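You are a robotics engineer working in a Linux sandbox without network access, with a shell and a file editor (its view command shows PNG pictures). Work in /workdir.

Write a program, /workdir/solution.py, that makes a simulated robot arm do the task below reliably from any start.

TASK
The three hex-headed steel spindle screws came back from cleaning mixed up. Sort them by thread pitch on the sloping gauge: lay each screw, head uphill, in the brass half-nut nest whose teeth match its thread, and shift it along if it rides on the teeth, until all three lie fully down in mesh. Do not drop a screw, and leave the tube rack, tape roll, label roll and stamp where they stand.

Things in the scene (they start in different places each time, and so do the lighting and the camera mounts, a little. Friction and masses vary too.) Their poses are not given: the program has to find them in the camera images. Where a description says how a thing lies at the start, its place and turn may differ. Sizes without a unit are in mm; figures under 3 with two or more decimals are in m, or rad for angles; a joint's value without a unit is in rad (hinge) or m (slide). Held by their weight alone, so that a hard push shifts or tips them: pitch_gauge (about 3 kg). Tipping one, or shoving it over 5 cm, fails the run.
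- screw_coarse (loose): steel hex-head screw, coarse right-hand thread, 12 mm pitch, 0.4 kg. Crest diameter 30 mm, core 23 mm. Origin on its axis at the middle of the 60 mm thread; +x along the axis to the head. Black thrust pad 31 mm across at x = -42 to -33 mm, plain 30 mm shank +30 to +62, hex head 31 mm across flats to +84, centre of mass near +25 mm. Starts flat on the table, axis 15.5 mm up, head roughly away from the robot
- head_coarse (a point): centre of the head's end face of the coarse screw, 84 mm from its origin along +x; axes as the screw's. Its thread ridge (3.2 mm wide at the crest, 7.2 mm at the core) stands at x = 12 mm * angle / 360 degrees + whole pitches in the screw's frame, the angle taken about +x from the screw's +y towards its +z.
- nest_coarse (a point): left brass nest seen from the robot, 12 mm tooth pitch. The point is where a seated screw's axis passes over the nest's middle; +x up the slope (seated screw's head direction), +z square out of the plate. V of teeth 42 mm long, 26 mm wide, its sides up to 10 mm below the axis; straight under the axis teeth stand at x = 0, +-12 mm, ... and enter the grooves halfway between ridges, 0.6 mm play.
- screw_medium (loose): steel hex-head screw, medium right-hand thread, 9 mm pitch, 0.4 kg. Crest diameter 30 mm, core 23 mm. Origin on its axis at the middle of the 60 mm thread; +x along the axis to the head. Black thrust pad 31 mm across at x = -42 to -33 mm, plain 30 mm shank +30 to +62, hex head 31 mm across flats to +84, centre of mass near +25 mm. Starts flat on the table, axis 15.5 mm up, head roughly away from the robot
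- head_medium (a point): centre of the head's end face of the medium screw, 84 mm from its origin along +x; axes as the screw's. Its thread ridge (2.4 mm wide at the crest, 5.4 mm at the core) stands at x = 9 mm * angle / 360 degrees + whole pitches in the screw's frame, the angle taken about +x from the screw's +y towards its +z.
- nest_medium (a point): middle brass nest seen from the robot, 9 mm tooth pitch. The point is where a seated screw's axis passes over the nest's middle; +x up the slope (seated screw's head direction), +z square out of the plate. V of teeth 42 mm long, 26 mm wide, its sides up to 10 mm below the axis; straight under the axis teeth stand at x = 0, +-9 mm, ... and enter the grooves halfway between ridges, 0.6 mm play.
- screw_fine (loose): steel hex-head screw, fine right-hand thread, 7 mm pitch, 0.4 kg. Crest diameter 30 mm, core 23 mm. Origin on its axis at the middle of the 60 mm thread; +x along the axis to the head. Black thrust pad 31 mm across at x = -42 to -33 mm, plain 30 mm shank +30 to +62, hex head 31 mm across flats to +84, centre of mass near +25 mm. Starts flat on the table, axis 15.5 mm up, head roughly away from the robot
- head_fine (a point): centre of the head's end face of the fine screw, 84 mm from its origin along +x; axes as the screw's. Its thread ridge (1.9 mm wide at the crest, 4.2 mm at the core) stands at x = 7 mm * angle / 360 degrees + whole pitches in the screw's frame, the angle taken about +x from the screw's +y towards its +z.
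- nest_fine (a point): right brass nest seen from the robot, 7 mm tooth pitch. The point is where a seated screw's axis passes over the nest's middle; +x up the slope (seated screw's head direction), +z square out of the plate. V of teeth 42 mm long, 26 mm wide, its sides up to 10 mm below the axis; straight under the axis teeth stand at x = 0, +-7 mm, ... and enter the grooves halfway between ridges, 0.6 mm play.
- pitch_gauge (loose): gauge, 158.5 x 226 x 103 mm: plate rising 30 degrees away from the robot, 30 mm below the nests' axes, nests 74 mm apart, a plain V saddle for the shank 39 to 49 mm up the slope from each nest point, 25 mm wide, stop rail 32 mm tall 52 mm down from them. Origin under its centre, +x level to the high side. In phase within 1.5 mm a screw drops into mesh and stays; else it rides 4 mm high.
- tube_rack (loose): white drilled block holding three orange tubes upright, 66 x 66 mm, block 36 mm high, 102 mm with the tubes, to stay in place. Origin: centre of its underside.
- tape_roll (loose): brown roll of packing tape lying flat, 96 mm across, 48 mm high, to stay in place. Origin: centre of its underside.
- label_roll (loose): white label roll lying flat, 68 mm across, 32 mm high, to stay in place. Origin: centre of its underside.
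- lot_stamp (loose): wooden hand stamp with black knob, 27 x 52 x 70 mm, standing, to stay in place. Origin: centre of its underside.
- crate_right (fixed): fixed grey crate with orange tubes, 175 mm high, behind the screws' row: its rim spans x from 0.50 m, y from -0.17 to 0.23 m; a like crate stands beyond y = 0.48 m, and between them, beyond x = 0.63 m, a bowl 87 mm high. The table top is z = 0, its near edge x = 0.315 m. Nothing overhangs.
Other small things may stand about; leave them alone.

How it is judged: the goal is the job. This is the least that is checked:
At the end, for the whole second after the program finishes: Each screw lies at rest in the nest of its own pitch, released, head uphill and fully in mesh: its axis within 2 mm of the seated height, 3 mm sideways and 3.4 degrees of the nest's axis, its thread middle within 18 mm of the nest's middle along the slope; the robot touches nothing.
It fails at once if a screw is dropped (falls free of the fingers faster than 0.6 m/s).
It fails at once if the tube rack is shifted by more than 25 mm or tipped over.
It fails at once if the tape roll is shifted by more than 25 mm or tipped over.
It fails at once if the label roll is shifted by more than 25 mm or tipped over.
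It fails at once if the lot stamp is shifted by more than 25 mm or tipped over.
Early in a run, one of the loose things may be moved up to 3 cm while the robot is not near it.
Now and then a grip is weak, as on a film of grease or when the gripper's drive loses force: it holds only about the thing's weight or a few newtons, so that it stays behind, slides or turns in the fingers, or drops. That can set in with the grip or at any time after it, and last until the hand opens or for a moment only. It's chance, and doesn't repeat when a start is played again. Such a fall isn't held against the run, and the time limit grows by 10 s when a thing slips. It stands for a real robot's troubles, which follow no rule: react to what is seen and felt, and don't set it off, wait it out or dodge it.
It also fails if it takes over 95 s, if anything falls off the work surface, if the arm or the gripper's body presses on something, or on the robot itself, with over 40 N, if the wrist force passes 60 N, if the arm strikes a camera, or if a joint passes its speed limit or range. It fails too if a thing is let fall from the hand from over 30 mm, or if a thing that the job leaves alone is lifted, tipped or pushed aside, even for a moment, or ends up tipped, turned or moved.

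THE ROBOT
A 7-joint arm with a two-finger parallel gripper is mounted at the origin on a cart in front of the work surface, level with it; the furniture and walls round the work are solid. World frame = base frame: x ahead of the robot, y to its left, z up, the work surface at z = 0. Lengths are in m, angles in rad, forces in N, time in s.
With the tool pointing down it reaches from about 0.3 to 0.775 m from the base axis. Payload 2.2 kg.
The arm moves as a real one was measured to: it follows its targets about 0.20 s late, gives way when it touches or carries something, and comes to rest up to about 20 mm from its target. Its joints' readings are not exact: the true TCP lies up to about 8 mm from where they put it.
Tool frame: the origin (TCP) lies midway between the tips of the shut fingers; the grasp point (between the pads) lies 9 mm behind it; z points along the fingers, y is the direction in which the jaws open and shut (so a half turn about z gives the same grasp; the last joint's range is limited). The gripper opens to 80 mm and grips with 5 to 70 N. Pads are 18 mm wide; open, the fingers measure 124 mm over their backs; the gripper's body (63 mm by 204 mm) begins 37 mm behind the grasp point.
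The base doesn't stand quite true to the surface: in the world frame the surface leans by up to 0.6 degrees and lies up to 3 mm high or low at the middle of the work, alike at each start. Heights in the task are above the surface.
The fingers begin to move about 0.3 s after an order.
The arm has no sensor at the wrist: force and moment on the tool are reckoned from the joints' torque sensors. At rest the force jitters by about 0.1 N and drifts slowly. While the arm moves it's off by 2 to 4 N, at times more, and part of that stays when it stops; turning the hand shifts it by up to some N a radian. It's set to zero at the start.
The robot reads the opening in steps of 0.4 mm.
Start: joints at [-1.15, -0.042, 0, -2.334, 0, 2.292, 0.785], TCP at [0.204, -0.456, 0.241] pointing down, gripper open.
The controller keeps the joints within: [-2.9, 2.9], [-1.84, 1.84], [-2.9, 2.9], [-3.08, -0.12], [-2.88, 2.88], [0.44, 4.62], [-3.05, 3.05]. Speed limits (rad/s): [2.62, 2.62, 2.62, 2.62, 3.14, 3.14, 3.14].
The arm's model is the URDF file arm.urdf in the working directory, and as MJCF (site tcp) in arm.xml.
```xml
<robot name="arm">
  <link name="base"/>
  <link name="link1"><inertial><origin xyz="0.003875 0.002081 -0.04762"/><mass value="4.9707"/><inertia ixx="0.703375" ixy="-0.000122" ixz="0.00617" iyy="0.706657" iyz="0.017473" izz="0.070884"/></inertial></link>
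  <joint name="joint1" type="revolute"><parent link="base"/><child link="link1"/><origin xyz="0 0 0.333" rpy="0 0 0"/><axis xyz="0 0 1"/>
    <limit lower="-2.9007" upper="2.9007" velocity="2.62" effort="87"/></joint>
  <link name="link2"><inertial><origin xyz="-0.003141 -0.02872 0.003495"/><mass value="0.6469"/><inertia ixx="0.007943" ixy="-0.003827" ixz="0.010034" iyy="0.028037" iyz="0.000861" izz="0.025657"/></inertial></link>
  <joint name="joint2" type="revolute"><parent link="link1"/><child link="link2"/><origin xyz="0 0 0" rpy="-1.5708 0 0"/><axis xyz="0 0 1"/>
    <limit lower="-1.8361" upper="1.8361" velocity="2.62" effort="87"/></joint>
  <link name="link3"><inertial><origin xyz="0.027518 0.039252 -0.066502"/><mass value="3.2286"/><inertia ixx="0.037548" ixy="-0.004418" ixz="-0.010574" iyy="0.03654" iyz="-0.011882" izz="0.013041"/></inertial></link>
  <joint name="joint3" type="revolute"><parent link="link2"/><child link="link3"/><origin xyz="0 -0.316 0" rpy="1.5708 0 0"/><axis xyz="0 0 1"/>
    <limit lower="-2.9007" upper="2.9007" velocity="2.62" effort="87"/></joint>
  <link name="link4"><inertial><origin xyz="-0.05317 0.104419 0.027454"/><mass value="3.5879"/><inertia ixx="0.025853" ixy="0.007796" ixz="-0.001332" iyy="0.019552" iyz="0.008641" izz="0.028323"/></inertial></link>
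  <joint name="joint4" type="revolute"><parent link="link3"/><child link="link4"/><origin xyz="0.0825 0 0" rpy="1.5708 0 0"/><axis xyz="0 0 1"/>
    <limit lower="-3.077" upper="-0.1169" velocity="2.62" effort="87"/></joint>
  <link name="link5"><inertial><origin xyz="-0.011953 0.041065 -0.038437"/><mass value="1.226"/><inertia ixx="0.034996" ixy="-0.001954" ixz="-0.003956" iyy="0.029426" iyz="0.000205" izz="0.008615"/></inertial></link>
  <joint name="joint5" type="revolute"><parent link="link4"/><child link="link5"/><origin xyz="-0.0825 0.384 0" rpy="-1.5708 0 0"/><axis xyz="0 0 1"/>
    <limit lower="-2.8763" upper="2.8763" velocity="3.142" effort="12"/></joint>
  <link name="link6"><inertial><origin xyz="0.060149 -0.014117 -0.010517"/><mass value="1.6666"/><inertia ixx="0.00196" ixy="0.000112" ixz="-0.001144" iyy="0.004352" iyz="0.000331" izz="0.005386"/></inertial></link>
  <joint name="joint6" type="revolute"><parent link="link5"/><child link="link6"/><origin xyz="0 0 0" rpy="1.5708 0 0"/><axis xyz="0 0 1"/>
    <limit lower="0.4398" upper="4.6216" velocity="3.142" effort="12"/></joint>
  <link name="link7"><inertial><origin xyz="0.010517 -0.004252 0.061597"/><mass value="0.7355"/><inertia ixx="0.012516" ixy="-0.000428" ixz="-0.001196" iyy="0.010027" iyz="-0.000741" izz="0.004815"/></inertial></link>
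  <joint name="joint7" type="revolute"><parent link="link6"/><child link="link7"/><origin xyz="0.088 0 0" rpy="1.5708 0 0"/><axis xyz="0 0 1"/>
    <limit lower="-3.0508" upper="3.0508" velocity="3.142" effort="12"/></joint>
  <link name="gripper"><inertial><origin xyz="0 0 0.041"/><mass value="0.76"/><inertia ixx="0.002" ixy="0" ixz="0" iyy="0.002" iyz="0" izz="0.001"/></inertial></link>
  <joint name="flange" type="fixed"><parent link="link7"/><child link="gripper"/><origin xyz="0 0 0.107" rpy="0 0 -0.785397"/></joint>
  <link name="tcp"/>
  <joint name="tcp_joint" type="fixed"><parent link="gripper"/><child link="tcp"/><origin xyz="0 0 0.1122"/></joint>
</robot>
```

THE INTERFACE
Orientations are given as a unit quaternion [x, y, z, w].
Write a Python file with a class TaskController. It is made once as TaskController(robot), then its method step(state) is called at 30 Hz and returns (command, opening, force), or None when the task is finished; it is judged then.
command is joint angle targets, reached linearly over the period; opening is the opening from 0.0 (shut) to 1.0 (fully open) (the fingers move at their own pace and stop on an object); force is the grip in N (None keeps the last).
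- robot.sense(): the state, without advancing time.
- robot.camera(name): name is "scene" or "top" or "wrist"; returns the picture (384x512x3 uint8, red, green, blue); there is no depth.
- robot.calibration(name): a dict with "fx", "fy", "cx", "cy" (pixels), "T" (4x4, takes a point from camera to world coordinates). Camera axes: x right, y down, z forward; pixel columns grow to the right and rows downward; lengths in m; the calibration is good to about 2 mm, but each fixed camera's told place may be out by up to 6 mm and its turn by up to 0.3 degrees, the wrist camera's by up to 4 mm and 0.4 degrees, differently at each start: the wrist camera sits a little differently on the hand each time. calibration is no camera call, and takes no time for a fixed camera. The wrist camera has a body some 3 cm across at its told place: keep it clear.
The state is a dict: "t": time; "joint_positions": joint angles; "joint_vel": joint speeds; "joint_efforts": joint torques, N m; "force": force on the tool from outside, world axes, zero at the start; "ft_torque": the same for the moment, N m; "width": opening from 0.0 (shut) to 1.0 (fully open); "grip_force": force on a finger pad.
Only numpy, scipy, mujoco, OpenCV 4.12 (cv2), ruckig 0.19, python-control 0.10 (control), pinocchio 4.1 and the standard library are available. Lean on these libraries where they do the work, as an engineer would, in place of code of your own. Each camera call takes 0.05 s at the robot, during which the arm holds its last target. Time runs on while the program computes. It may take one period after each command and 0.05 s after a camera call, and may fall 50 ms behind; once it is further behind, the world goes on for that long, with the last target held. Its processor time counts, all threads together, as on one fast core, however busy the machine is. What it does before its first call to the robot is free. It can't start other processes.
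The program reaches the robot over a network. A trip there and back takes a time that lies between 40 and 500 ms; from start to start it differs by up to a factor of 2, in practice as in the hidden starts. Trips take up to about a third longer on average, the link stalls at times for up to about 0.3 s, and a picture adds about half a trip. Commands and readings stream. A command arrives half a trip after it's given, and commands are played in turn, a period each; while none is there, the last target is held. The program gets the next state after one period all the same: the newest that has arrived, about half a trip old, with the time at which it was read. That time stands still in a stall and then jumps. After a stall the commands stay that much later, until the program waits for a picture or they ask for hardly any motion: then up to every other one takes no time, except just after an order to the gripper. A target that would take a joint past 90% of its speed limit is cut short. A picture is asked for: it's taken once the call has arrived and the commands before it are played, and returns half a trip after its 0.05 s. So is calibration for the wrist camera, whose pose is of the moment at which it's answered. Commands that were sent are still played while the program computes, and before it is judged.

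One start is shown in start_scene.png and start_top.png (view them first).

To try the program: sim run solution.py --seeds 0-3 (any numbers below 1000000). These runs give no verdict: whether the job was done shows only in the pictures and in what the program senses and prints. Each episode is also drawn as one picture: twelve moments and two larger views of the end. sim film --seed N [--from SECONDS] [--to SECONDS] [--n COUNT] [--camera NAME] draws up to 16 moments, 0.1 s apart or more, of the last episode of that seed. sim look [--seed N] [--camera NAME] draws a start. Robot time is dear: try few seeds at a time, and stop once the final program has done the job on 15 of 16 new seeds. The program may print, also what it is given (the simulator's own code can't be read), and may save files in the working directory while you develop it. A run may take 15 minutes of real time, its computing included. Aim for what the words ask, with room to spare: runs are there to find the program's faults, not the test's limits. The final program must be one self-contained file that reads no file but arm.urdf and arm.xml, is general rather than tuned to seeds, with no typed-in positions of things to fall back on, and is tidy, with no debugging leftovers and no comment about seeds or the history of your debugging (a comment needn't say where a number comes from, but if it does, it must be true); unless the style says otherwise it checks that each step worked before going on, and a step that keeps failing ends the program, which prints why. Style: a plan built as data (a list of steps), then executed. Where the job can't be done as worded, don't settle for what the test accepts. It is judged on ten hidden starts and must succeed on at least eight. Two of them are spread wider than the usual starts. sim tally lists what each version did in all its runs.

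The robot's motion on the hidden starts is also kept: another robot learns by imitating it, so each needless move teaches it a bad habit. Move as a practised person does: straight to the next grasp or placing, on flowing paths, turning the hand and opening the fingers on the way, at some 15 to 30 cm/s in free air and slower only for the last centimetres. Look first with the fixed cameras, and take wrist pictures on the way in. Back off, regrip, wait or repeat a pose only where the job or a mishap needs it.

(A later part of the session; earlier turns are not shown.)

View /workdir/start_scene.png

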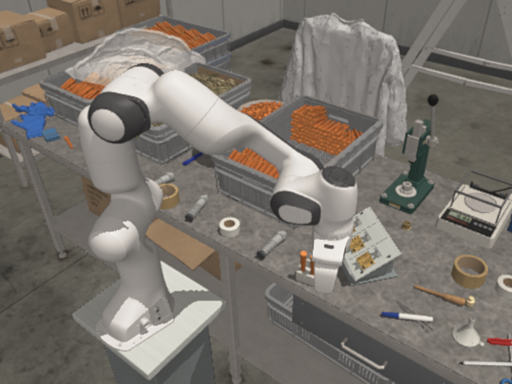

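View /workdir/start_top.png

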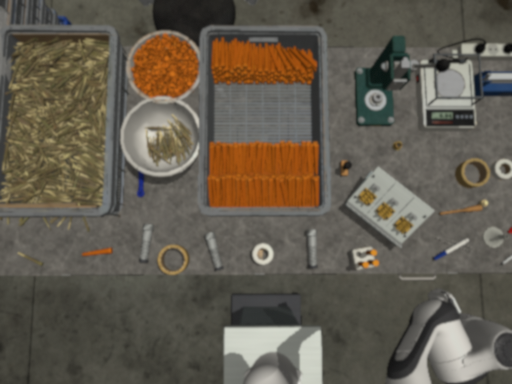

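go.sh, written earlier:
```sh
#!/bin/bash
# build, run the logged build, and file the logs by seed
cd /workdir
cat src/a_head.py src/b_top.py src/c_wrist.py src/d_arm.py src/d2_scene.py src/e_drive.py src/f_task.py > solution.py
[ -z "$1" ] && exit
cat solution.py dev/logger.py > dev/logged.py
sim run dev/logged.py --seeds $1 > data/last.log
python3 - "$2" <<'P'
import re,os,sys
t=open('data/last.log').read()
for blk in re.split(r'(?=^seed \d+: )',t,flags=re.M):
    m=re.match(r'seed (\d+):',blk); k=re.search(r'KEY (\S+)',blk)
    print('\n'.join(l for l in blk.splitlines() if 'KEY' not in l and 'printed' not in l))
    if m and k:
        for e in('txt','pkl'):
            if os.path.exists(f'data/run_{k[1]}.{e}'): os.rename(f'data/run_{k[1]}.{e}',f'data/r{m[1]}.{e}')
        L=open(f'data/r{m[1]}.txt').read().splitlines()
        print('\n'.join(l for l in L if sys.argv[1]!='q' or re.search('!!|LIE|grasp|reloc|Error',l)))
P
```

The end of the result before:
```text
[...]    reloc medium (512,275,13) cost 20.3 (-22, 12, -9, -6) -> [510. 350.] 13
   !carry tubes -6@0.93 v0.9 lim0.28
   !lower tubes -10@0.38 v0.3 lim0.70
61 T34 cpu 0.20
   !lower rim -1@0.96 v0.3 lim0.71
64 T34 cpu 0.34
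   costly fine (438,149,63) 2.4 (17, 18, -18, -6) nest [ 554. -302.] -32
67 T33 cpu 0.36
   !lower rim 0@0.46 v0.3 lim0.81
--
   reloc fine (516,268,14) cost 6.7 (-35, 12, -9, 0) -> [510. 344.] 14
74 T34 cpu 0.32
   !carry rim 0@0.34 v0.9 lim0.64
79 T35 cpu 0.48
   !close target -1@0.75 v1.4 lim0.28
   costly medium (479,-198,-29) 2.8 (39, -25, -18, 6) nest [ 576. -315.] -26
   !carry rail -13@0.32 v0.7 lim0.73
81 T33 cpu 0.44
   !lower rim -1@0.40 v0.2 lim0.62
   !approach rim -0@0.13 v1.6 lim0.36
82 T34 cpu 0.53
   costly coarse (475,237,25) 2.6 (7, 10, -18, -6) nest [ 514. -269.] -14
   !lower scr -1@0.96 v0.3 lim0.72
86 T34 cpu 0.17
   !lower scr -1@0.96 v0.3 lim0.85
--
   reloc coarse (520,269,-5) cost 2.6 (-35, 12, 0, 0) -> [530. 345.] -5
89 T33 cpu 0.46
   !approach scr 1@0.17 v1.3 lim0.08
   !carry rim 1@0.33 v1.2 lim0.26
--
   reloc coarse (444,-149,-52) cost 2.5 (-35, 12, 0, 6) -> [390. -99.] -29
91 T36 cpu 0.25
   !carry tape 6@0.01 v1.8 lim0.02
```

```bash
cd /workdir && dev/go.sh; wc -l src/*.py solution.py; sed -n 1,700p solution.py
```

```text
   251 src/a_head.py
   138 src/b_top.py
   372 src/c_wrist.py
   333 src/d2_scene.py
   169 src/d_arm.py
   104 src/e_drive.py
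   546 src/f_task.py
  1913 solution.py
  3826 total
"""Sort three spindle screws by thread pitch into the nests of the sloping gauge.

The top camera gives the layout. The wrist camera, matched against geometric models, gives each screw's
pose, pitch and thread phase and the pose of the gauge, so that a screw is laid down already in phase.
The job is the list of steps PLAN; TaskController runs it and falls back to an earlier step after a mishap.

Lengths are in metres, except in tables that are multiplied by MM. Poses are 4x4 matrices.
"""
import functools
import itertools
from collections import Counter, deque, namedtuple
from dataclasses import dataclass, field

import cv2
import mujoco
import numpy as np
from scipy.interpolate import BSpline, CubicSpline
from scipy.ndimage import gaussian_filter1d, maximum_filter
from scipy.signal import find_peaks
from scipy.spatial.transform import Rotation

cv2.setNumThreads(1)

MM = 0.001
DEG = np.pi / 180
DT = 1 / 30

# Screws, in their own frame.
Thread = namedtuple("Thread", "pitch crest root nest_y")   # ridge width at crest and core; nest's place
THREADS = {
    "coarse": Thread(12 * MM, 3.2 * MM, 7.2 * MM, 74 * MM),
    "medium": Thread(9 * MM, 2.4 * MM, 5.4 * MM, 0.0),
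    "fine": Thread(7 * MM, 1.9 * MM, 4.2 * MM, -74 * MM),
}
CREST_R, CORE_R, PAD_R = 15 * MM, 11.5 * MM, 15.5 * MM
PAD_END, PAD_START, THREAD_END, HEAD_START, HEAD_END = np.array([-42, -33, 30, 62, 84]) * MM
SCREW_MASS = 0.4

# The gauge's frame is that of its middle nest.
SLOPE = 30 * DEG
NEST_HEIGHT = 83 * MM
PLATE_Z = -30 * MM

TABLE_EDGE = 0.315
FIXTURES = [                       # boxes, as their lowest and highest corners
    ((0.504, -0.17, 0.148), (1.1, 0.23, 0.175)),       # right crate: rim
    ((0.521, -0.151, 0.0), (1.1, 0.211, 0.15)),        # and walls
    ((0.504, 0.48, 0.148), (1.1, 0.90, 0.175)),        # left crate: rim
    ((0.521, 0.499, 0.0), (1.1, 0.881, 0.15)),         # and walls
    ((0.63, 0.23, 0.0), (1.1, 0.48, 0.087)),           # bowl
]
ROLLS = {"tape": (48 * MM, 48 * MM), "label": (34 * MM, 32 * MM)}   # radius, height
TUBE_TOP = 102 * MM


# ---------------------------------------------------------------- geometry

def pose(position=(0, 0, 0), rotvec=(0, 0, 0)):
    T = np.eye(4)
    T[:3, :3] = cv2.Rodrigues(np.array(rotvec, float))[0]
    T[:3, 3] = position
    return T


def shift(x=0.0, y=0.0, z=0.0):
    return pose((x, y, z))


def turn(x=0.0, y=0.0, z=0.0):
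    return pose(rotvec=(x, y, z))


def inv(T):
    return np.linalg.inv(T)


def apply(T, points):
    return points @ T[:3, :3].T + T[:3, 3]


def quaternion(T):
    """MuJoCo's order: w, x, y, z."""
    result = np.zeros(4)
    mujoco.mju_mat2Quat(result, T[:3, :3].ravel())
    return result


def rotvec(T):
    result = np.zeros(3)
    mujoco.mju_quat2Vel(result, quaternion(T), 1)
    return result


def twist(T):
    return np.r_[T[:3, 3], rotvec(T)]


def pose_error(goal, T):
    return np.r_[goal[:3, 3] - T[:3, 3], rotvec(goal[:3, :3] @ T[:3, :3].T)]


def heading(T):
    return np.arctan2(T[1, 0], T[0, 0])


def wrap(value, period):
    return (value + period / 2) % period - period / 2


def grid(*axes):
    return np.stack(np.meshgrid(*axes, indexing="ij"), -1).reshape(-1, len(axes))


def span(half, step):
    return np.arange(-round(half / step), round(half / step) + 1) * step


def unit(vectors):
    return vectors / np.linalg.norm(vectors, axis=-1, keepdims=True)


def smoothstep(u):
    u = np.clip(u, 0, 1)
    return u * u * (3 - 2 * u)


def segment_distance(points, a, b):
    u = np.clip((points - a) @ (b - a) / ((b - a) @ (b - a) + 1e-12), 0, 1)
    return np.linalg.norm(points - a - u[..., None] * (b - a), axis=-1)


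def box_distance(points, low, high):
    d = np.abs(points - np.add(low, high) / 2) - np.subtract(high, low) / 2
    return np.linalg.norm(np.maximum(d, 0), axis=-1) + np.minimum(d.max(-1), 0)


def lying(x, y, yaw):
    """Pose of a screw flat on the table."""
    return pose((x, y, PAD_R), (0, 0, yaw))


def standing(x, y, yaw):
    """Pose of the gauge on the table."""
    return pose((x, y, NEST_HEIGHT), (0, 0, yaw)) @ turn(y=-SLOPE)


def on_table(screw):
    return screw[2, 3] < PAD_R + 4 * MM and abs(screw[2, 0]) < 4 * DEG


def upright(T, up=(0, 0, 1)):
    """A screw's pose without its turn about its own axis."""
    U = T.copy()
    U[:3, 1] = unit(np.cross(up, T[:3, 0]))
    U[:3, 2] = np.cross(T[:3, 0], U[:3, 1])
    return U


def end_for_end(T):
    return T @ pose((PAD_END + HEAD_END, 0, 0), (0, 0, np.pi))


def screw_ends(T):
    return apply(T, np.array([[PAD_END, 0, 0], [HEAD_END, 0, 0]]))


# ---------------------------------------------------------------- pictures

def sample(image, uv):
    """Bilinear values of an image at the pixel positions uv (..., 2)."""
    flat = uv.reshape(-1, uv.shape[-2], 2).astype(np.float32)
    values = cv2.remap(image, flat, None, cv2.INTER_LINEAR, borderMode=cv2.BORDER_REPLICATE)
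    return values.reshape(uv.shape[:-1] + image.shape[2:])


def blur(image, sigma):
    return cv2.GaussianBlur(image, (0, 0), sigma)


class View:
    """A picture and its camera. Colours are kept as logarithms, so that a contrast is the same in shadow."""

    def __init__(self, image, calibration, T):
        self.log = np.log(image.astype(np.float32) + 8)
        self.K = np.array([[calibration["fx"], 0, calibration["cx"]],
                           [0, calibration["fy"], calibration["cy"]], [0, 0, 1]])
        self.T = T
        self.eye = T[:3, 3]

    def channel(self, red, green, blue):
        return self.log @ np.float32([red, green, blue])

    def grey(self):
        return self.channel(1 / 3, 1 / 3, 1 / 3)

    def project(self, points):
        p = (points - self.eye) @ (self.T[:3, :3] @ self.K.T)
        return p[..., :2] / np.maximum(p[..., 2:], 1e-3)

    def shows(self, uv, border=3):
        rows, columns = self.log.shape[:2]
        return np.all((uv > border) & (uv < (columns - 1 - border, rows - 1 - border)), -1)

    def onto(self, plane, points):
        """Where points appear, seen from the camera, in the xy plane of the pose `plane`."""
        eye, p = apply(inv(plane), self.eye), apply(inv(plane), points)
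        return (eye + (p - eye) * (eye[2] / (eye[2] - p[..., 2:])))[..., :2]


class Chart:
    """A rectangle of a plane as a regular grid, on which pictures are laid out without perspective."""

    def __init__(self, low, high, step):
        self.low, self.step = np.array(low), step
        self.size = tuple(np.round((np.array(high) - low) / step).astype(int) + 1)

    def draw(self, view, image, plane):
        C = inv(view.T) @ plane @ shift(*self.low)
        H = view.K @ np.c_[C[:3, :2] * self.step, C[:3, 3]]
        return cv2.warpPerspective(image, H, self.size, flags=cv2.INTER_LINEAR | cv2.WARP_INVERSE_MAP,
                                   borderMode=cv2.BORDER_REPLICATE)

    def cell(self, xy):
        return (xy - self.low) / self.step

    def place(self, cell):
        return self.low + np.asarray(cell) * self.step

    def places(self):
        return self.place(np.stack(np.meshgrid(*map(np.arange, self.size)), -1))

    def ring_mean(self, image, inner, outer):
        offsets = span(outer, self.step)
        r = np.hypot(offsets, offsets[:, None])
        kernel = np.clip(np.minimum(r - inner, outer - r) / self.step + 0.5, 0, 1).astype(np.float32)
        return cv2.filter2D(image, -1, kernel / kernel.sum())


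def peaks(score, spacing, least):
    """Local maxima above `least`, best first: their (column, row) to a fraction of a cell, and their values."""
    rows, columns = np.nonzero((score == maximum_filter(score, spacing))[1:-1, 1:-1] & (score[1:-1, 1:-1] > least))
    order = np.argsort(-score[rows + 1, columns + 1])
    r, c = rows[order] + 1, columns[order] + 1
    return np.c_[c + vertex(score[r, c - 1], score[r, c], score[r, c + 1]),
                 r + vertex(score[r - 1, c], score[r, c], score[r + 1, c])], score[r, c]


def vertex(before, at, after):
    """Offset of the top of the parabola through three equally spaced values."""
    return np.clip((after - before) / np.maximum(4 * at - 2 * before - 2 * after, 1e-9), -0.5, 0.5)


# ---------------------------------------------------------------- the layout, from the top camera

CONTRAST = 0.22                # a clear step in log brightness
SCREW_SCORE = 0.7              # TopView.screws rates a clearly seen screw above this


class TopView:
    """Finds things in the top camera's picture, wherever the crates and the arm do not hide the table."""

    CHART = Chart((0.28, -0.68), (0.76, 0.68), 3 * MM)
    XY = CHART.places()

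    def __init__(self, view, arm_spheres):
        self.view = view
        self.grey, self.warmth = view.grey(), view.channel(0.6, 0.4, -1)
        hidden = np.zeros(self.grey.shape, np.float32)
        for low, high in FIXTURES:
            corners = view.project(grid(*zip(low, high)))
            cv2.fillConvexPoly(hidden, cv2.convexHull(corners.astype(np.int32)), 1)
        for centre, radius in arm_spheres:
            size = radius * view.K[0, 0] / (view.eye[2] - centre[2])
            cv2.circle(hidden, view.project(centre).astype(int), int(size), 1, -1)
        self.hidden = hidden

    def at(self, image, height):
        return self.CHART.draw(self.view, image, shift(z=height))

    def open_table(self, height):
        return (self.at(self.hidden, height) < 0.5) & (self.XY[..., 0] > TABLE_EDGE)

    def distance(self, xy):
        return np.hypot(self.XY[..., 0] - xy[0], self.XY[..., 1] - xy[1])

    def sees(self, xy, radius, height):
        rim = np.c_[xy + grid([-radius, 0, radius], [-radius, 0, radius]), np.full(9, height)]
        return sample(self.hidden, self.view.project(rim)).max() < 0.5

    def gauge(self):
        """Three brass squares in a row on a bright plate; the slope rises away from the robot."""
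        height = NEST_HEIGHT - 19 * MM
        warmth, grey = self.at(self.warmth, height), self.at(self.grey, height)
        brass = self.CHART.ring_mean(warmth, -1, 20 * MM) - self.CHART.ring_mean(warmth, 28 * MM, 40 * MM)
        spots = self.CHART.place(peaks(brass * self.open_table(height), 9, 0.25)[0][:14])
        best, least = None, 0.2
        for a, middle, b in itertools.permutations(spots, 3):
            across = unit(a - b)
            uphill = np.array([across[1], -across[0]])
            misfit = np.linalg.norm((a + b) / 2 - middle) + abs(np.linalg.norm(a - b) / 2 - 74 * MM)
            if uphill @ middle > 0 and misfit < 12 * MM:
                nests = np.array([a, middle, b])
                plate = sample(grey, self.CHART.cell(nests + 62 * MM * uphill)).mean() - np.median(grey)
                score = sample(brass, self.CHART.cell(nests)).min() + min(plate, 0.3) - misfit / 0.1
                if score > least:
                    best, least = standing(*nests.mean(0) - 11 * MM * uphill, np.arctan2(*uphill[::-1])), score
        return best

    def roll(self, name, allowed):
        """The tape roll is a brown ring, the label roll a white one."""
        radius, height = ROLLS[name]
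        if name == "tape":
            image, wall, least = self.at(self.warmth, height), 10 * MM, 0.12
        else:
            image, wall, least = self.at(self.grey, height), 14 * MM, 0.25
        cells = np.argwhere(allowed & self.open_table(height))[:, ::-1]
        if not len(cells):
            return None
        rough = self.CHART.ring_mean(image, radius - wall, radius) - \
            self.CHART.ring_mean(image, radius + 4 * MM, radius + 14 * MM)
        cells = cells[np.argsort(-rough[cells[:, 1], cells[:, 0]])[:300]]
        angles = np.arange(16) * np.pi / 8
        circle = np.c_[np.cos(angles), np.sin(angles)] / self.CHART.step
        contrast = sample(image, cells[:, None] + circle * (radius - wall / 2)) - \
            sample(image, cells[:, None] + circle * (radius + 9 * MM))
        score = np.sort(contrast, 1)[:, 2:10].mean(1)
        return self.CHART.place(cells[score.argmax()]) if score.max() > least else None

    def tubes(self, allowed):
        """The rack's tubes: three orange columns close together."""
        column = np.min([self.at(self.warmth, z) for z in (TUBE_TOP, 85 * MM, 65 * MM)], 0)
        column = blur(column - np.median(column), 0.7) * (allowed & self.open_table(TUBE_TOP))
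        cells, strength = peaks(column, 7, 0.35)
        spots = self.CHART.place(cells)
        best, least = None, 0
        for trio in map(list, itertools.combinations(range(min(len(spots), 10)), 3)):
            gaps = np.linalg.norm(spots[trio] - np.roll(spots[trio], 1, 0), axis=1)
            if 20 * MM < gaps.min() and gaps.max() < 60 * MM and strength[trio].sum() > least:
                best, least = spots[trio], strength[trio].sum()
        return best

    def clutter(self, allowed):
        """Places where something coloured lies."""
        tint = np.dstack([self.at(self.view.channel(*mix), 10 * MM) for mix in ((1, 0, -1), (0.5, -1, 0.5))])
        free = allowed & self.open_table(10 * MM)
        coloured = np.linalg.norm(tint - np.median(tint[free], 0), axis=-1) > 0.45
        cells = np.unique(np.argwhere(coloured & free) // 4, axis=0) * 4 + 1.5
        return self.CHART.place(cells[:, ::-1])

    def screws(self, free, count, yaw=0.0, swing=np.pi, near=True):
        """Bright colourless bars of a screw's length with a dark end, as (score, pose), best first. They lie on
        the `free` part of the chart, with their middle in `near` and their heading within `swing` of `yaw`."""
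        height = PAD_R + 4 * MM
        grey, warmth = blur(self.at(self.grey, height), 0.5), self.at(self.warmth, height)
        table = np.median(warmth[self.open_table(height)])
        grey = grey - np.maximum(blur(warmth, 0.9) - table - 0.2, 0)
        raised = blur(grey, 0.7) - self.CHART.ring_mean(grey, 11 * MM, 20 * MM)
        seeds = near & free & self.open_table(height) & (raised > 0.02) & (raised > maximum_filter(raised, 3) - 0.03)
        seeds = self.XY[seeds][np.argsort(-raised[seeds])[:2500]]
        chart = cv2.merge([grey, np.maximum(~free, 0.4 * ~self.open_table(height)).astype(np.float32)])
        along = np.array([-44, -26, -8, 10, 28, 46]) * MM      # from the middle of the screw's length
        spots = np.r_[grid(along, [0, -14 * MM, 14 * MM]), np.array([[-60, 0], [-74, 0], [57, 0], [73, 0]]) * MM]
        spots = (spots @ [1, 1j]).astype(np.complex64)

        def rate(centres, yaws):
            z = (self.CHART.cell(centres) @ [1, 1j]).astype(np.complex64)[:, None, None] + \
                np.exp(1j * yaws).astype(np.complex64)[:, None] * (spots / self.CHART.step)
            values = sample(chart, z.reshape(len(centres), -1, 1).view(np.float32)).reshape(*z.shape, 2)
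            v, taken = values[..., 0], values[..., 0:18:3, 1]
            body, left, right = v[..., 0:18:3], v[..., 1:18:3], v[..., 2:18:3]
< truncated lines 380-447 >
... + (0 if near_side else np.pi)
    return np.c_[np.full(count, x), radius * np.cos(angle), radius * np.sin(angle)]


class ScrewFit(namedtuple("ScrewFit", "T support thread_score")):
    def merit(self):
        return self.support + 0.5 * self.thread_score


SUPPORT = 0.6                  # least share of a fitted outline that must lie on edges
GOOD_MERIT = 1.2               # a fit this good needs no further search

# Doubt about a screw's pose, as a twist in a frame along its axis.
ON_TABLE = (0.01, 0.01, 0.0003, 1, 0.005, 0.1)
ANYWHERE = (0.01, 0.01, 0.01, 1, 0.1, 0.1)
IN_HAND = (0.002, 0.002, 0.002, 0.08, 0.05, 0.05)


class WristView(View):
    """Fits models of the fingers, a screw and the gauge to a wrist picture."""

    COLOURS = np.float32([[1 / 3, 1 / 3, 1 / 3], [1.2, 0, -1.2], [-0.7, 1.4, -0.7]])

    def __init__(self, image, calibration, tool, mount, width):
        super().__init__(image, calibration, tool @ mount)
        self.tool = tool
        self.colour = cv2.transform(blur(image.astype(np.float32), 0.6), self.COLOURS)
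        self.fingers = [apply(tool, shape) for shape in finger_shapes(width)]
        self.finger_cover = self.cover(self.fingers, 2)
        self._edges = None

    # -- general tools

    def cover(self, shapes, margin):
        mask = np.zeros(self.log.shape[:2], np.uint8)
        for shape in shapes:
            hull = cv2.convexHull(np.clip(self.project(shape), -3000, 3000).round().astype(np.int32))
            cv2.fillConvexPoly(mask, hull, 1)
            cv2.polylines(mask, [hull], True, 1, 2 * margin + 1)
        return mask

    def visible(self, uv, cover, border=3):
        return self.shows(uv, border) & (sample(cover, uv) == 0)

    def trace(self, T, curves, cover=None):
        """World points, pixels and picture normals along the visible parts of curves given in the frame T."""
        points = [apply(T, curve) for curve in curves]
        uv = [self.project(p) for p in points]
        normals = unit(np.concatenate([np.gradient(p, axis=0) for p in uv]) + 1e-9)[:, ::-1] * (1, -1)
        points, uv = np.concatenate(points), np.concatenate(uv)
        keep = self.shows(uv) if cover is None else self.visible(uv, cover)
        return points[keep], uv[keep], normals[keep]

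    def edges(self):
        """Edge direction as a doubled-angle vector, of length near 1 on any clear edge however faint."""
        if self._edges is None:
            level = self.colour[..., 0] + 8
            gx, gy = (cv2.Sobel(self.colour, -1, *d, scale=1 / 8) for d in ((1, 0), (0, 1)))
            xx, yy, xy = (cv2.transform(p, np.ones((1, 3))) for p in (gx * gx, gy * gy, gx * gy))
            self._edges = cv2.merge([xx - yy, 2 * xy]) / (xx + yy + (0.02 * level) ** 2)[..., None]
        return self._edges

    @staticmethod
    def doubled(normals):
        return np.c_[normals[:, 0] ** 2 - normals[:, 1] ** 2, 2 * normals[:, 0] * normals[:, 1]]

    def offsets(self, uv, normals, reach, kind):
        """How far along its normal each model point is from an "edge", a "rise" in brightness, the start of
        "brass" or a dark "line"; and a weight."""
        if not len(uv):
            return np.zeros(0), np.zeros(0)
        steps = span(reach + 2.5, 0.5)
        profile = sample(self.colour, uv[:, None] + steps[:, None] * normals[:, None])
        if kind == "brass":
            profile = profile[..., 1:2] / (profile[..., :1] + 8)
        else:
            profile /= profile[..., :1].mean(1, keepdims=True) + 8
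        if kind == "line":
            response = (np.minimum(profile[:, :-8], profile[:, 8:]) - profile[:, 4:-4])[..., 0]
        else:
            change = profile[:, 6:-2] - profile[:, 2:-6]
            response = np.linalg.norm(change, axis=-1) if kind == "edge" else change[..., 0]
        before, at, after = response[:, :-2], response[:, 1:-1], response[:, 2:]
        steps = steps[5:-5]
        clear = np.tanh(at / (0.08 if kind == "edge" else 0.3)) * (at >= before) * (at >= after)
        best = np.arange(len(uv)), (clear * np.exp(-0.5 * (steps / reach) ** 2)).argmax(1)
        return steps[best[1]] + 0.5 * vertex(before[best], at[best], after[best]), np.maximum(clear[best], 0) ** 2

    def search(self, T, frame, moves, points, weights, evidence):
        """The best of the poses T moved by `moves` (twists in `frame`): world points, weighted, on an evidence map."""
        R = Rotation.from_rotvec(moves[:, 3:]).as_matrix()
        C = self.K @ (inv(self.T) @ frame)[:3]
        P = np.concatenate([C[:, :3] @ R, (moves[:, :3] @ C[:, :3].T + C[:, 3])[..., None]], -1)
        local = np.c_[apply(inv(frame), points), np.ones(len(points))]
        p = (P.reshape(-1, 4).astype(np.float32) @ local.T.astype(np.float32)).reshape(len(moves), 3, -1)
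        depth = np.maximum(p[:, 2], 1e-3)
        values = cv2.remap(evidence, p[:, 0] / depth, p[:, 1] / depth, cv2.INTER_NEAREST)
        best = moves[(values.reshape(len(moves), -1) @ weights.ravel().astype(np.float32)).argmax()]
        return frame @ pose(best[:3], best[3:]) @ inv(frame) @ T

    def refine(self, T, frame, sigma, measure, reaches, prior=None, slack=1.0):
        """Robust least squares on picture offsets, held to `prior` (or T) by `sigma`, a twist in `frame`.
        Returns the pose, which of the model's points agree with the picture within `slack`, and the points."""
        prior = T if prior is None else prior
        local, C = inv(frame) @ prior, inv(self.T) @ frame
        move = twist(inv(frame) @ T @ inv(local))
        stiffness = np.diag(1 / np.square(sigma))
        for reach in reaches:
            points, normals, offsets, weights = measure(T, reach)
            p = apply(inv(frame), points)
            c = apply(C, p)
            n = normals * self.K[[0, 1], [0, 1]] / c[:, 2:]
            a = np.c_[n, -(n * c[:, :2]).sum(1) / c[:, 2]] @ C[:3, :3]
            J, step = np.c_[a, np.cross(p - move[:3], a)], np.zeros(6)
            for scale in np.geomspace(reach, max(reach / 5, 0.5), 5):
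                w = weights / (1 + ((offsets - J @ step) / scale) ** 2) ** 2
                step = np.linalg.solve(J.T @ (w[:, None] * J) + stiffness, J.T @ (w * offsets) - stiffness @ move)
            move = move + step
            T = frame @ pose(move[:3], move[3:]) @ local
        return T, (np.abs(offsets - J @ step) < slack) & (weights > 0.15), points

    # -- the fingers

    def mount_error(self):
        """Where the wide open fingers appear, relative to where they are; None if they are not made out."""
        corners = np.array([[8.2, 42, -4.1], [8.2, 48.7, -4.1], [8.2, 48.7, -18], [8.2, 47.7, -18.5],
                            [-8.2, 47.3, -18.8], [-8.2, 41, -18.8]]) * MM
        curves = [np.linspace(corners[i], corners[i + 1], 14)[2:-2][::side] * (1, side, 1)
                  for side in (-1, 1) for i in (0, 1, 3, 4)]

        def measure(T, reach):
            points, uv, normals = self.trace(T, curves)
            return points, normals, *self.offsets(uv, normals, reach, "rise")

        T, agree, _ = self.refine(self.tool, self.tool, [4 * MM] * 3 + [1e-5] * 3, measure, (18, 10, 4, 2))
        return inv(self.tool) @ T if agree.mean() > 0.5 else None

    # -- a screw

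    def screw_outline(self, T, thread, step):
        eye = apply(inv(T), self.eye)
        return screw_sides(eye, thread, np.arange(PAD_END + 2 * MM, HEAD_START - 4 * MM, step)) + \
            [screw_arc(eye, PAD_END, PAD_R - FACETS, eye[0] > PAD_END, int(0.03 / step)),
             screw_arc(eye, PAD_START, PAD_R - FACETS if eye[0] < PAD_START else CREST_R, True, int(0.03 / step))]

    def search_screw(self, T, frame, stages, ignore=()):
        """Place the screw's outline, with its dark pad, by ever finer searches. Each stage has its moves,
        their spacing, and the thread or None."""
        cover = self.cover([*self.fingers, *ignore], 2)
        evidence = cv2.merge([self.edges() * (1 - cover)[..., None], self.grey()])
        for moves, spacing, thread in stages:
            eye = apply(inv(T), self.eye)
            softness = 0.6 * spacing * self.K[0, 0] / np.linalg.norm(eye)
            head = screw_sides(eye, None, np.linspace(66 * MM, 80 * MM, 3)) + \
                [screw_arc(eye, HEAD_END, 16 * MM, eye[0] < HEAD_END, 6)]
            points, _, normals = self.trace(T, self.screw_outline(T, thread, (1.5 if thread else 5) * MM) + head)
            shades = [apply(T, screw_arc(eye, x, CREST_R, True, 3)) for x in (-37.5 * MM, -26 * MM)]
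            weights = np.zeros((len(points) + 6, 3))
            weights[:-6, :2], weights[-6:, 2] = self.doubled(normals), np.repeat([-1, 1], 3) / max(softness, 2)
            found = self.search(T, frame, moves, np.concatenate([points] + shades), weights, blur(evidence, softness))
            T, frame = found, found @ inv(T) @ frame
        return T

    def slid_to_pad(self, T, reach=24 * MM):
        """T slid along its axis to the places where the screw's pad lies on a band darker than the steel."""
        eye, grey, shifts = apply(inv(T), self.eye), blur(self.grey(), 0.6), span(reach, 0.5 * MM)

        def arcs(x, near_side=True):
            return self.project(apply(T, screw_arc(eye, x, PAD_R, near_side, 9) + shifts[:, None, None] * (1, 0, 0)))

        def step(x, near_side=True):
            return sample(grey, arcs(x + 0.7 * MM, near_side)) - sample(grey, arcs(x - 0.7 * MM, near_side))

        pad = np.array([sample(grey, arcs(x)) for x in np.linspace(PAD_END + MM, PAD_START - MM, 5)])
        steel = np.quantile([sample(grey, arcs(x)) for x in (0, 24 * MM)], 0.3)
        end = np.where((eye[0] > PAD_END + shifts)[:, None], step(PAD_END), step(PAD_END, False))
        score = np.tanh((steel - pad.max(0)) / 0.4) + np.tanh(step(PAD_START) / 0.3) + np.tanh(np.abs(end) / 0.15)
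        score = (score * self.shows(arcs(PAD_END))).mean(1)
        best = sorted(find_peaks(score, max(1.0, score.max() - 0.8), distance=6)[0], key=lambda i: -score[i])
        return [T @ shift(x=shifts[i]) for i in best[:3]] or [T]

    def past_fingers(self, T, curves):
        """As trace, for curves that the fingers hide only where they are nearer to the camera."""
        points, uv, normals = self.trace(T, curves)
        keep = (sample(self.finger_cover, uv) == 0) | (apply(inv(self.tool), points)[:, 0] > 11 * MM) \
            if len(uv) else []
        return points[keep], uv[keep], normals[keep]

    def thread_score(self, T, thread):
        """How well the thread's outline lies along edges."""
        sides = screw_sides(apply(inv(T), self.eye), thread, np.arange(-29 * MM, 25 * MM, 0.5 * MM))
        _, uv, normals = self.past_fingers(T, sides)
        return (sample(self.edges(), uv) * self.doubled(normals)).sum() / max(len(uv), 60) if len(uv) else 0.0

    def fit_screw(self, T, thread, frame, sigma, reaches, prior=None):
        def measure(T, reach):
            points, uv, normals = self.past_fingers(T, self.screw_outline(T, thread, MM))
            return points, normals, *self.offsets(uv, normals, reach, "edge")

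        T, agree, _ = self.refine(T, frame, sigma, measure, reaches, prior)
        return ScrewFit(T, agree.sum() / max(len(agree), 100), self.thread_score(T, thread))

    def fit_thread(self, T, thread, sigma):
        """Try the thread at all phases, which are turns of the screw about its axis, and fit the best."""
        rolled = [T @ turn(x=a) for a in np.linspace(0, 2 * np.pi, round(thread.pitch / MM), endpoint=False)]
        best = max(rolled, key=lambda candidate: self.thread_score(candidate, thread))
        return self.fit_screw(best, thread, upright(T), sigma, (3, 2, 1.5))

    def find_screw(self, T, ignore, reach, swing):
        """The pose of a loose screw within `reach` and `swing` of T, elsewhere than in the shapes `ignore`."""
        step = 3 * MM if reach < 0.05 else 4 * MM
        rise, tilt, sigma = (0, 0, ON_TABLE) if on_table(T) else (12 * MM, 12 * DEG, ANYWHERE)
        rough = grid(span(reach, step), span(reach, step), [0], [0], [0], span(swing, max(4 * DEG, swing / 4)))
        fine = grid(span(4 * MM, MM), span(3 * MM, MM), span(rise, 4 * MM), [0], span(tilt, 6 * DEG),
                    span(4 * DEG, 2 * DEG))
        T = self.search_screw(T, T, [(rough, step, None), (fine, MM, None)], ignore)
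        sigma = np.multiply(sigma, (0.1, 1, 1, 1e-4, 1, 1))
        fits = [self.fit_screw(S, None, S, sigma, (3, 2)) for S in self.slid_to_pad(T, min(reach + 0.015, 0.06))]
        return max(fits, key=lambda fit: fit.support).T

    def fit_held(self, T, thread):
        """A screw between the fingers, last known at T. The search widens while the fit is poor."""
        frame = self.tool @ shift(z=-GRIP_DEPTH)
        near = grid(span(5 * MM, MM), span(2 * MM, MM), span(3 * MM, 1.5 * MM), [0], span(4 * DEG, 2 * DEG),
                    span(2 * DEG, 2 * DEG))
        wide = grid(span(30 * MM, 3 * MM), [0], np.arange(-2, 4) * 3 * MM, [0], span(12 * DEG, 4 * DEG), [0])
        aslant = np.arcsin(self.tool[:3, 1] @ T[:3, 0])

        def starts():
            yield self.search_screw(T, frame, [(near, MM, thread)])
            for depth in (3 * MM, -3 * MM):
                yield shift(*depth * unit(T[:3, 3] - self.eye)) @ best.T
            for found in self.slid_to_pad(best.T):
                yield self.fit_thread(found, thread, ANYWHERE).T
            for pitch, yaw in grid(np.array([0, -25, 25, -50, 50]) * DEG, [0, aslant] if abs(aslant) > 0.06 else [0]):
                slipped = frame @ turn(y=pitch) @ turn(z=yaw) @ inv(frame) @ T
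                found = self.slid_to_pad(self.search_screw(slipped, frame, [(wide, 3 * MM, None)]))[0]
                yield self.search_screw(found, frame, [(near, MM, thread)])

        def fit(start):
            return self.fit_screw(start, thread, frame, IN_HAND, (4, 2, 1.5))

        best = fit(T)
        for start in starts():
            rival = fit(start)
            best = rival if rival.merit() > best.merit() + 0.03 else best
            if best.merit() >= GOOD_MERIT:
                break
        return best

    # -- the gauge

    SOCKETS = np.array([(x, nest + y, -21.8) for nest in (-74, 0, 74) for x in (-14, 14) for y in (-19.5, 19.5)]) * MM
    BOLTS = grid([-25.3, 65], [-103, 103], [-28.6]) * MM
    RULES = [np.linspace((-41, y, -30), (89, y, -30), 27) * MM for y in (-37, 37)]
    FRONTS = [np.linspace((-21, y + 22, -30), (-21, y - 22, -30), 12) * MM for y in (-74, 0, 74)]
    BLOCKS = [grid([-21, 21], [y - 13, y + 13], [-25, -10]) * MM for y in (-74, 0, 74)]

    def search_gauge(self, T, reach, cover, seated):
        """Place the brass blocks and the dark marks by ever finer searches."""
        brass = np.clip(self.channel(0.6, 0.4, -1) / 0.6, 0, 1)
        thin = np.minimum(cv2.morphologyEx(self.log[..., 0], cv2.MORPH_BLACKHAT, np.ones((7, 7))), 0.6)
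        evidence = cv2.merge([brass - 0.4, thin]) * (1 - cover)[..., None]
```

```bash
cd /workdir && sed -n 376,452p solution.py; echo ......; sed -n 700,935p solution.py
```

```bash
cd /workdir && sed -n 935,1370p solution.py
```

```bash
cd /workdir && sed -n 1,290p src/f_task.py
```

```bash
cd /workdir && sed -n 290,546p src/f_task.py
```

```text

        found = []
        yaws = yaw + span(swing, 10 * DEG)
        rough = rate(seeds, yaws) if len(seeds) else np.zeros(0)
        while len(found) < count and rough.size and rough.max() > 0.15:
            i, j = np.unravel_index(rough.argmax(), rough.shape)
            centres = seeds[i] + grid(span(7.5 * MM, 1.5 * MM), span(7.5 * MM, 1.5 * MM))
            near_yaws = yaws[j] + span(7 * DEG, DEG)
            fine = rate(centres, near_yaws)
            k, m = np.unravel_index(fine.argmax(), fine.shape)
            T = lying(*centres[k], near_yaws[m]) @ shift(x=-(PAD_END + HEAD_END) / 2)
            found.append((fine.max(), T))
            rough[segment_distance(seeds, *screw_ends(T)[:, :2]) < 28 * MM] = 0
        return sorted(found, key=lambda item: -item[0])

# ---------------------------------------------------------------- model fitting in wrist pictures

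def finger_shapes(width):
    """Corner points of convex pieces of the two fingers, in the tool frame."""
    tip = grid([-10, 10], [0, 15], [0, -21]) * MM
    root = np.r_[grid([-11, 11], [8, 17], [-20]), grid([-13, 13], [8, 27], [-48])] * MM
    return [(piece + (0, width / 2, 0)) * (1, side, 1) for side in (-1, 1) for piece in (tip, root)]


def screw_shapes(*poses):
    """Corner points of convex pieces that cover screws."""
    ring = np.c_[np.zeros(10), np.cos(np.arange(10) * np.pi / 5), np.sin(np.arange(10) * np.pi / 5)]
    return [apply(T, np.r_[ring * r + (a, 0, 0), ring * r + (b, 0, 0)])
            for T in poses for a, b, r in ((PAD_END, HEAD_START, 16 * MM), (HEAD_START, HEAD_END, 18 * MM))]


FACETS = 0.12 * MM             # the smooth parts look this much thinner than they are


def screw_radius(thread, x, angle):
    """The screw's surface; without a thread, its smooth envelope."""
    radius = np.where(x < PAD_START, PAD_R, np.where(x > HEAD_START, 16.8 * MM, CREST_R)) - FACETS
    if thread:
        off = np.abs(wrap(x - thread.pitch * angle / (2 * np.pi), thread.pitch))
        ridge = np.interp(off, (thread.crest / 2, thread.root / 2), (CREST_R, CORE_R))
        radius = np.where(np.abs(x) < THREAD_END, ridge, radius)
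    return np.where((x < PAD_END) | (x > HEAD_END), 0, radius)


def screw_sides(eye, thread, along):
    """Points of the screw's two side outlines seen from `eye`, level with the places `along` its axis."""
    distance, bearing = np.hypot(*eye[1:]), np.arctan2(eye[2], eye[1])
    near = CREST_R ** 2 / distance + (span(8 * MM, 0.5 * MM) if thread else np.zeros(1))
    zoom = distance / (distance - near)
    x = eye[0] + (along[:, None] - eye[0]) / zoom
    side = np.array([-1, 1])[:, None, None]
    out = np.full((2,) + x.shape, 13 * MM)
    for _ in range(2):
        radius = screw_radius(thread, x, bearing + np.arctan2(side * out, near))
        out[:] = np.sqrt(np.maximum(radius ** 2 - near ** 2, 1e-8))
    widest = (out * zoom).argmax(-1)
    a, b = near[widest], side[..., 0] * np.take_along_axis(out, widest[..., None], -1)[..., 0]
    c, s = np.cos(bearing), np.sin(bearing)
    return list(np.stack([x[np.arange(len(along)), widest], a * c - b * s, a * s + b * c], -1))


def screw_arc(eye, x, radius, near_side, count):
    angle = np.arctan2(eye[2], eye[1]) + np.linspace(-1.05, 1.05, count) + (0 if near_side else np.pi)
    return np.c_[np.full(count, x), radius * np.cos(angle), radius * np.sin(angle)]


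class ScrewFit(namedtuple("ScrewFit", "T support thread_score")):
    def merit(self):
        return self.support + 0.5 * self.thread_score


SUPPORT = 0.6                  # least share of a fitted outline that must lie on edges
GOOD_MERIT = 1.2               # a fit this good needs no further search

# Doubt about a screw's pose, as a twist in a frame along its axis.
ON_TABLE = (0.01, 0.01, 0.0003, 1, 0.005, 0.1)
ANYWHERE = (0.01, 0.01, 0.01, 1, 0.1, 0.1)
......
        evidence = cv2.merge([brass - 0.4, thin]) * (1 - cover)[..., None]
        nests = np.array([0, 74, -74])[:, None, None] * (0, 1, 0)
        inside = (nests + np.r_[grid([-18, -6, 6], [-10, 10], [-18]), grid([-5, 5], [-22, 22], [-26]),
                                grid([-18], [0], [-20])]).reshape(-1, 3) * MM
        outside = (nests + np.r_[grid([-15, 0, 15], [-29, 29], [-30]), grid([-25], [-20, -7, 7, 20], [-30]),
                                 grid([27], [-22, 22], [-30])]).reshape(-1, 3) * MM
        marks = np.r_[self.SOCKETS, self.SOCKETS, self.RULES[0][::2], self.RULES[1][::2]]
        weights = np.repeat([[1, 0], [-1, 0], [0, 3]], [len(inside), len(outside), len(marks)], 0)
        for moves, softness in (
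                (grid(span(reach, 4 * MM), span(reach, 4 * MM), [0], [0], [0], span(12 * DEG, 4 * DEG)), 3),
                (grid(*[span(6 * MM, 2 * MM)] * 2, span(4 * MM, 4 * MM), [0], [0], span(4 * DEG, 2 * DEG)), 2.5),
                (grid(*[span(2 * MM, MM)] * 2, span(2 * MM, 2 * MM), [0], [0], span(1.6 * DEG, 0.8 * DEG)), 1.5)):
            points = apply(T, np.r_[inside, outside, marks])
            keep = sample(self.cover(screw_shapes(*(T @ S for S in seated)), 0), self.project(points)) == 0
            T = self.search(T, pose(T[:3, 3]), moves, points[keep], weights[keep], blur(evidence, softness))
        return T

    def fit_gauge(self, T, held, seated, reach):
        """The gauge's pose within `reach` of T, or None if it is not made out. `held` are the poses of screws
        in the hand, `seated` those of screws on the gauge, in its frame."""
        in_hand = self.fingers + screw_shapes(*held)
        prior, starts = standing(*T[:2, 3], heading(T)), [T]
        frame = pose(prior[:3, 3], (0, 0, heading(T)))
        sigma = [0.03, 0.03, 0.0008, 0.004, 0.004, 0.2 if reach else 0.01]
        if reach:
            found = self.search_gauge(prior, reach, self.cover(in_hand, 2), seated)
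            starts = [found, T] + [shift(*frame[:3, 0] * d * MM) @ found for d in (4, -4, 8, -8, 12, -12)]
        for start in starts:
            measure = self.gauge_measure(start, in_hand + screw_shapes(*(start @ S for S in seated)))
            T, agree, points = self.refine(start, frame, sigma, measure, (5, 3, 2), prior, 1.5)
            off_rules = agree[np.abs(np.abs(apply(inv(T), points)[:, 1]) - 37 * MM) > 5 * MM]
            if agree.sum() > 0.6 * len(agree) and off_rules.sum() >= max(8, 0.5 * len(off_rules)):
                return T
        return None

    def gauge_measure(self, T, hiding):
        """A measure for refine: the gauge's rules, brass edges and bolts that the shapes `hiding` leave in view."""
        outer, inner = self.cover(hiding, 3), self.cover(hiding + [apply(T, block) for block in self.BLOCKS], 3)
        spots = [(spot, 1.8 * MM, 8) for spot in self.SOCKETS] + [(spot, 4.2 * MM, 2) for spot in self.BOLTS]

        def measure(T, reach):
            rows = []
            for curves, cover, kind in ((self.RULES, inner, "line"), (self.FRONTS, outer, "brass")):
                points, uv, normals = self.trace(T, curves, cover)
                rows.append((points, normals, *self.offsets(uv, normals, reach, kind)))
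            for spot, radius, weight in spots:
                spot = apply(T, spot)
                uv, size = self.project(spot[None]), radius * self.K[0, 0] / apply(inv(self.T), spot)[2]
                if self.visible(uv, inner, size + 2)[0]:
                    offset, clear = self.dark_spot(uv[0], size, reach)
                    rows.append(([spot, spot], np.eye(2), offset, [weight * clear] * 2))
            return [np.concatenate(column) for column in zip(*rows)]
        return measure

    def dark_spot(self, uv, radius, reach):
        """Offset from uv of the centre of a dark spot of about this radius, and a weight."""
        reach = int(np.ceil(reach)) + 1
        half = reach + int(3 * radius)
        patch = cv2.getRectSubPix(self.log, (2 * half + 1,) * 2, tuple(uv))[..., 0]
        near = slice(half - reach, half + reach + 1)
        cells, strength = peaks((blur(patch, 1.1 * radius) - blur(patch, 0.6 * radius))[near, near], 3, 0.04)
        return (cells[0] - reach, np.tanh(strength[0] / 0.15)) if len(cells) else (np.zeros(2), 0.0)

# ---------------------------------------------------------------- the arm

class Arm:
    """Kinematics, and a model of the soft joint servo that turns a wanted motion into joint targets."""

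    LOW = np.array([-2.9, -1.84, -2.9, -3.08, -2.88, 0.44, -3.05])
    HIGH = np.array([2.9, 1.84, 2.9, -0.12, 2.88, 4.62, 3.05])
    POSTURE = np.array([0, 0, 0, -2.2, 0, 2.5, 0])
    POSTURE_WEIGHT = np.array([0.02, 0.02, 1, 0.02, 0.4, 0.02, 0.01])
    FLANGE = 0.1122

    # Fitted to wrist pictures: what the joints' readings lack, and the table's pose in the base's frame.
    # All poses in this program are in the table's frame, and all joint angles are true ones.
    JOINT_OFFSETS = np.array([2, 5, 2, 5, 24, -19, -10]) * 0.001
    TABLE = pose((0, 0, 0.4 * MM), (0.36 * DEG, 0.26 * DEG, 0))

    # Fitted to logged free motion: springs and dampers at the joints and at the flange, dry friction,
    # and the loads that the servo's gravity compensation misses.
    JOINT_SPRING = np.array([40, 30, 50, 25, 35, 25, 10])
    FLANGE_SPRING = np.repeat([369, 13.9], 3)
    JOINT_DAMPER = np.array([5.14, 7.06, 5.71, 6.11, 3.32, 2.37, 1.25])
    FLANGE_DAMPER = np.repeat([31.4, 1.76], 3)
    FRICTION = np.array([0.78, 0.94, 0.72, 0.755, 0.815, 0.60, 0.35])
    TORQUE_BIAS = np.array([-0.10, 0.15, 0.02, 0.14, 0.04, 0.10, -0.016])
    HAND_MASS, HAND_MOMENT = 0.326, np.array([0.003, -0.002, 0.019])
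    STRAY_GRAVITY = np.array([0.098, -0.044, 0.0])
    MASS_SCALE = 0.9

    def __init__(self):
        self.model = mujoco.MjModel.from_xml_path("arm.xml")
        self.model.opt.gravity[:] = self.STRAY_GRAVITY
        self.model.opt.disableflags |= mujoco.mjtDisableBit.mjDSBL_CONSTRAINT
        base = inv(self.TABLE) @ shift(*self.model.body_pos[1])
        self.model.body_pos[1], self.model.body_quat[1] = base[:3, 3], quaternion(base)
        self.data = mujoco.MjData(self.model)

    def fk(self, q):
        self.data.qpos[:] = q
        mujoco.mj_kinematics(self.model, self.data)
        T = np.eye(4)
        T[:3, :3], T[:3, 3] = self.data.site_xmat[0].reshape(3, 3), self.data.site_xpos[0]
        return T

    def jacobian(self, q):
        T, J = self.fk(q), np.zeros((6, 7))
        mujoco.mj_comPos(self.model, self.data)
        mujoco.mj_jacSite(self.model, self.data, J[:3], J[3:], 0)
        return T, J

    def ik(self, goal, q, rest, weight, rounds):
        """Joint angles for a tool pose, as near `rest` as the pose allows and clear of the joint limits."""
        for i in range(rounds):
            T, J = self.jacobian(q)
            error = pose_error(goal, T)
            above, below = (np.exp(np.minimum(d / 0.04, 6)) for d in (q - self.HIGH + 0.1, self.LOW + 0.1 - q))
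            give = 1 / (weight + 25 * (above + below))
            pull = -0.5 * give * (weight * (q - rest) + above - below) * (i < rounds - 2)
            step = pull + give * (J.T @ np.linalg.solve((J * give) @ J.T + 1e-6 * np.eye(6), error - J @ pull))
            q = q + step * min(1, 0.25 / (np.abs(step).max() + 1e-12))
        return q

    def posture(self, goal):
        """The preferred joint angles for a tool pose."""
        azimuth = np.arctan2(goal[1, 3], goal[0, 3])
        seed = self.POSTURE + (azimuth, 0, 0, 0, 0, 0, max(azimuth - hand_yaw(goal) - 0.75 * np.pi, -2.8))
        return self.ik(goal, seed, self.POSTURE + (azimuth, 0, 0, 0, 0, 0, 0), self.POSTURE_WEIGHT, 30)

    def nearby(self, goal, q):
        """The joint angles for a tool pose that are closest to q."""
        return self.ik(goal, q, q, np.ones(7), 8)

    def spheres(self, q):
        """Spheres that together cover the arm and the hand."""
        T = self.fk(q)
        joints = self.data.xpos[[2, 3, 4, 5, 7]]
        links = [p for a, b in zip(joints, joints[1:]) for p in np.linspace(a, b, 7)]
        hand = apply(T, np.r_[grid([0], span(0.08, 0.04), [-0.07]), [[0, 0, -0.14], [0.07, -0.02, -0.09], [0, 0, 0]]])
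        housing = self.data.xpos[5] + grid([0], [0.08], [0, -0.06, -0.12]) @ self.data.xmat[5].reshape(3, 3).T
        return [(p, 0.085) for p in (*links, *housing)] + [(p, 0.06) for p in hand]

    def servo(self, q):
        T, J = self.jacobian(q)
        at_flange = J.copy()
        at_flange[:3] += np.cross(T[:3, 2] * self.FLANGE, J[3:].T).T
        spring = np.diag(self.JOINT_SPRING) + (at_flange.T * self.FLANGE_SPRING) @ at_flange
        damper = np.diag(self.JOINT_DAMPER) + (at_flange.T * self.FLANGE_DAMPER) @ at_flange
        return T, J, spring, damper

    def target(self, q, speed, acceleration, slip, force, trim):
        """The target whose spring pull drives the arm through q while its tool exerts `force`."""
        T, J, spring, damper = self.servo(q)
        self.data.qvel[:], self.data.qacc[:] = speed, acceleration
        mujoco.mj_inverse(self.model, self.data)
        up = np.array([0, 0, 9.81])
        wrench = np.r_[self.HAND_MASS * up + force, np.cross(T[:3, :3] @ self.HAND_MOMENT, up)]
        torque = self.MASS_SCALE * self.data.qfrc_inverse + damper @ speed + self.FRICTION * slip + \
            J.T @ wrench + self.TORQUE_BIAS + trim
        return np.clip(q + np.linalg.solve(spring, torque), self.LOW + 0.01, self.HIGH - 0.01)


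# ---------------------------------------------------------------- paths

FREE_SPEED, CONTACT_SPEED, JOINT_SPEED, JOINT_ACCELERATION = 0.29, 0.025, 1.4, 6.0
HAND_DOWN = turn(y=np.pi)      # fingers down, the camera on the -x side: over a screw's thread


def hand_yaw(T):
    """The hand's turn about the vertical, counted within the one full turn that the last joint allows."""
    middle = np.arctan2(T[1, 3], T[0, 3]) - 122 * DEG
    return middle + wrap(np.arctan2(-T[0, 1], T[1, 1]) - middle, 2 * np.pi)


class Move:
    """A move between two sets of joint angles. The hand turns as it would with the joints moving evenly, after
    the share `steady` of the way; the tool's position follows a spline guided by via points."""

    SHARES = 0.5 - 0.5 * np.cos(np.linspace(0, np.pi, 30))

    def __init__(self, arm, start, end, steady=0.0, settled=1.0):
        self.arm, self.start, self.end = arm, start, end
        u = np.clip((self.SHARES - steady) / (settled - steady), 0, 1)
        self.even = start + (0.4 * u + 0.6 * smoothstep(u))[:, None] * (end - start)
        self.turning = np.array([arm.fk(q) for q in self.even])

    def poses(self, vias):
        points = np.array([self.turning[0, :3, 3], *vias, self.turning[-1, :3, 3]])
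        degree = min(3, len(points) - 1)
        knots = np.r_[np.zeros(degree), np.linspace(0, 1, len(points) - degree + 1), np.ones(degree)]
        spline, u = BSpline(knots, points, degree), np.linspace(0, 1, 200)
        travel = np.r_[0, np.cumsum(np.linalg.norm(np.diff(spline(u), axis=0), axis=1) + 1e-9)]
        poses = self.turning.copy()
        poses[:, :3, 3] = spline(np.interp(self.SHARES * travel[-1], travel, u))
        return poses

    def joints(self, poses):
        """Joint angles along the poses. Near a singularity the orientation gives way."""
        weight = np.repeat([80.0, 5.0], 3)
        path, detour = [], np.zeros(7)
        for goal, even in zip(poses[1:-1], self.even[1:-1]):
            for _ in range(3):
                T, J = self.arm.jacobian(even + detour)
                A = weight[:, None] * J
                detour = np.linalg.solve(A.T @ A + np.eye(7), A.T @ (weight * pose_error(goal, T) + A @ detour))
            path.append(np.clip(even + detour, Arm.LOW + 0.06, Arm.HIGH - 0.06))
        return np.array([self.start, *path, self.end])

    def timed(self, vias, gentle_start=False, gentle_end=False):
        """Joint angles for each control period; at a gentle end the last centimetres are slow."""
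        poses, u = self.poses(vias), np.linspace(0, len(self.SHARES) - 1, 240)
        path = CubicSpline(np.arange(len(poses)), self.joints(poses))
        steps = np.linalg.norm(np.diff(CubicSpline(np.arange(len(poses)), poses[:, :3, 3])(u), axis=0), axis=1)
        travel = np.cumsum(steps)
        speed = np.full(len(steps), FREE_SPEED)
        if gentle_start:
            speed = np.minimum(speed, 0.08 + 6 * travel)
        if gentle_end:
            speed = np.minimum(speed, CONTACT_SPEED + 6 * (travel[-1] - travel))
        turns = np.diff(path(u), axis=0)
        lengths = np.linalg.norm(turns, axis=1) + 1e-9
        bends = np.linalg.norm(np.gradient(turns / lengths[:, None], axis=0), axis=1)
        periods = np.max([steps / speed, np.abs(turns).max(1) / JOINT_SPEED,
                          np.sqrt(bends * lengths / JOINT_ACCELERATION)], 0)
        clock = np.r_[0, np.cumsum(gaussian_filter1d(periods, 5, mode="nearest") + 1e-7)]
        ramp = np.hanning(int(np.clip(0.65 * np.sqrt(clock[-1]), 0.3, 0.7) / DT) + 2)
        ticks = np.linspace(0, clock[-1], int(np.ceil(clock[-1] / DT)) + 1)
        ticks = np.convolve(np.pad(ticks, len(ramp) - 1, "edge"), ramp / ramp.sum(), "valid")
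        return gaussian_filter1d(path(np.interp(ticks, clock, u)), 0.9, 0, mode="nearest")


# ---------------------------------------------------------------- the scene, and room to move in it

OPENING = 50 * MM
GRIP_DEPTH = 8 * MM            # the finger tips reach this far past the screw's axis
```

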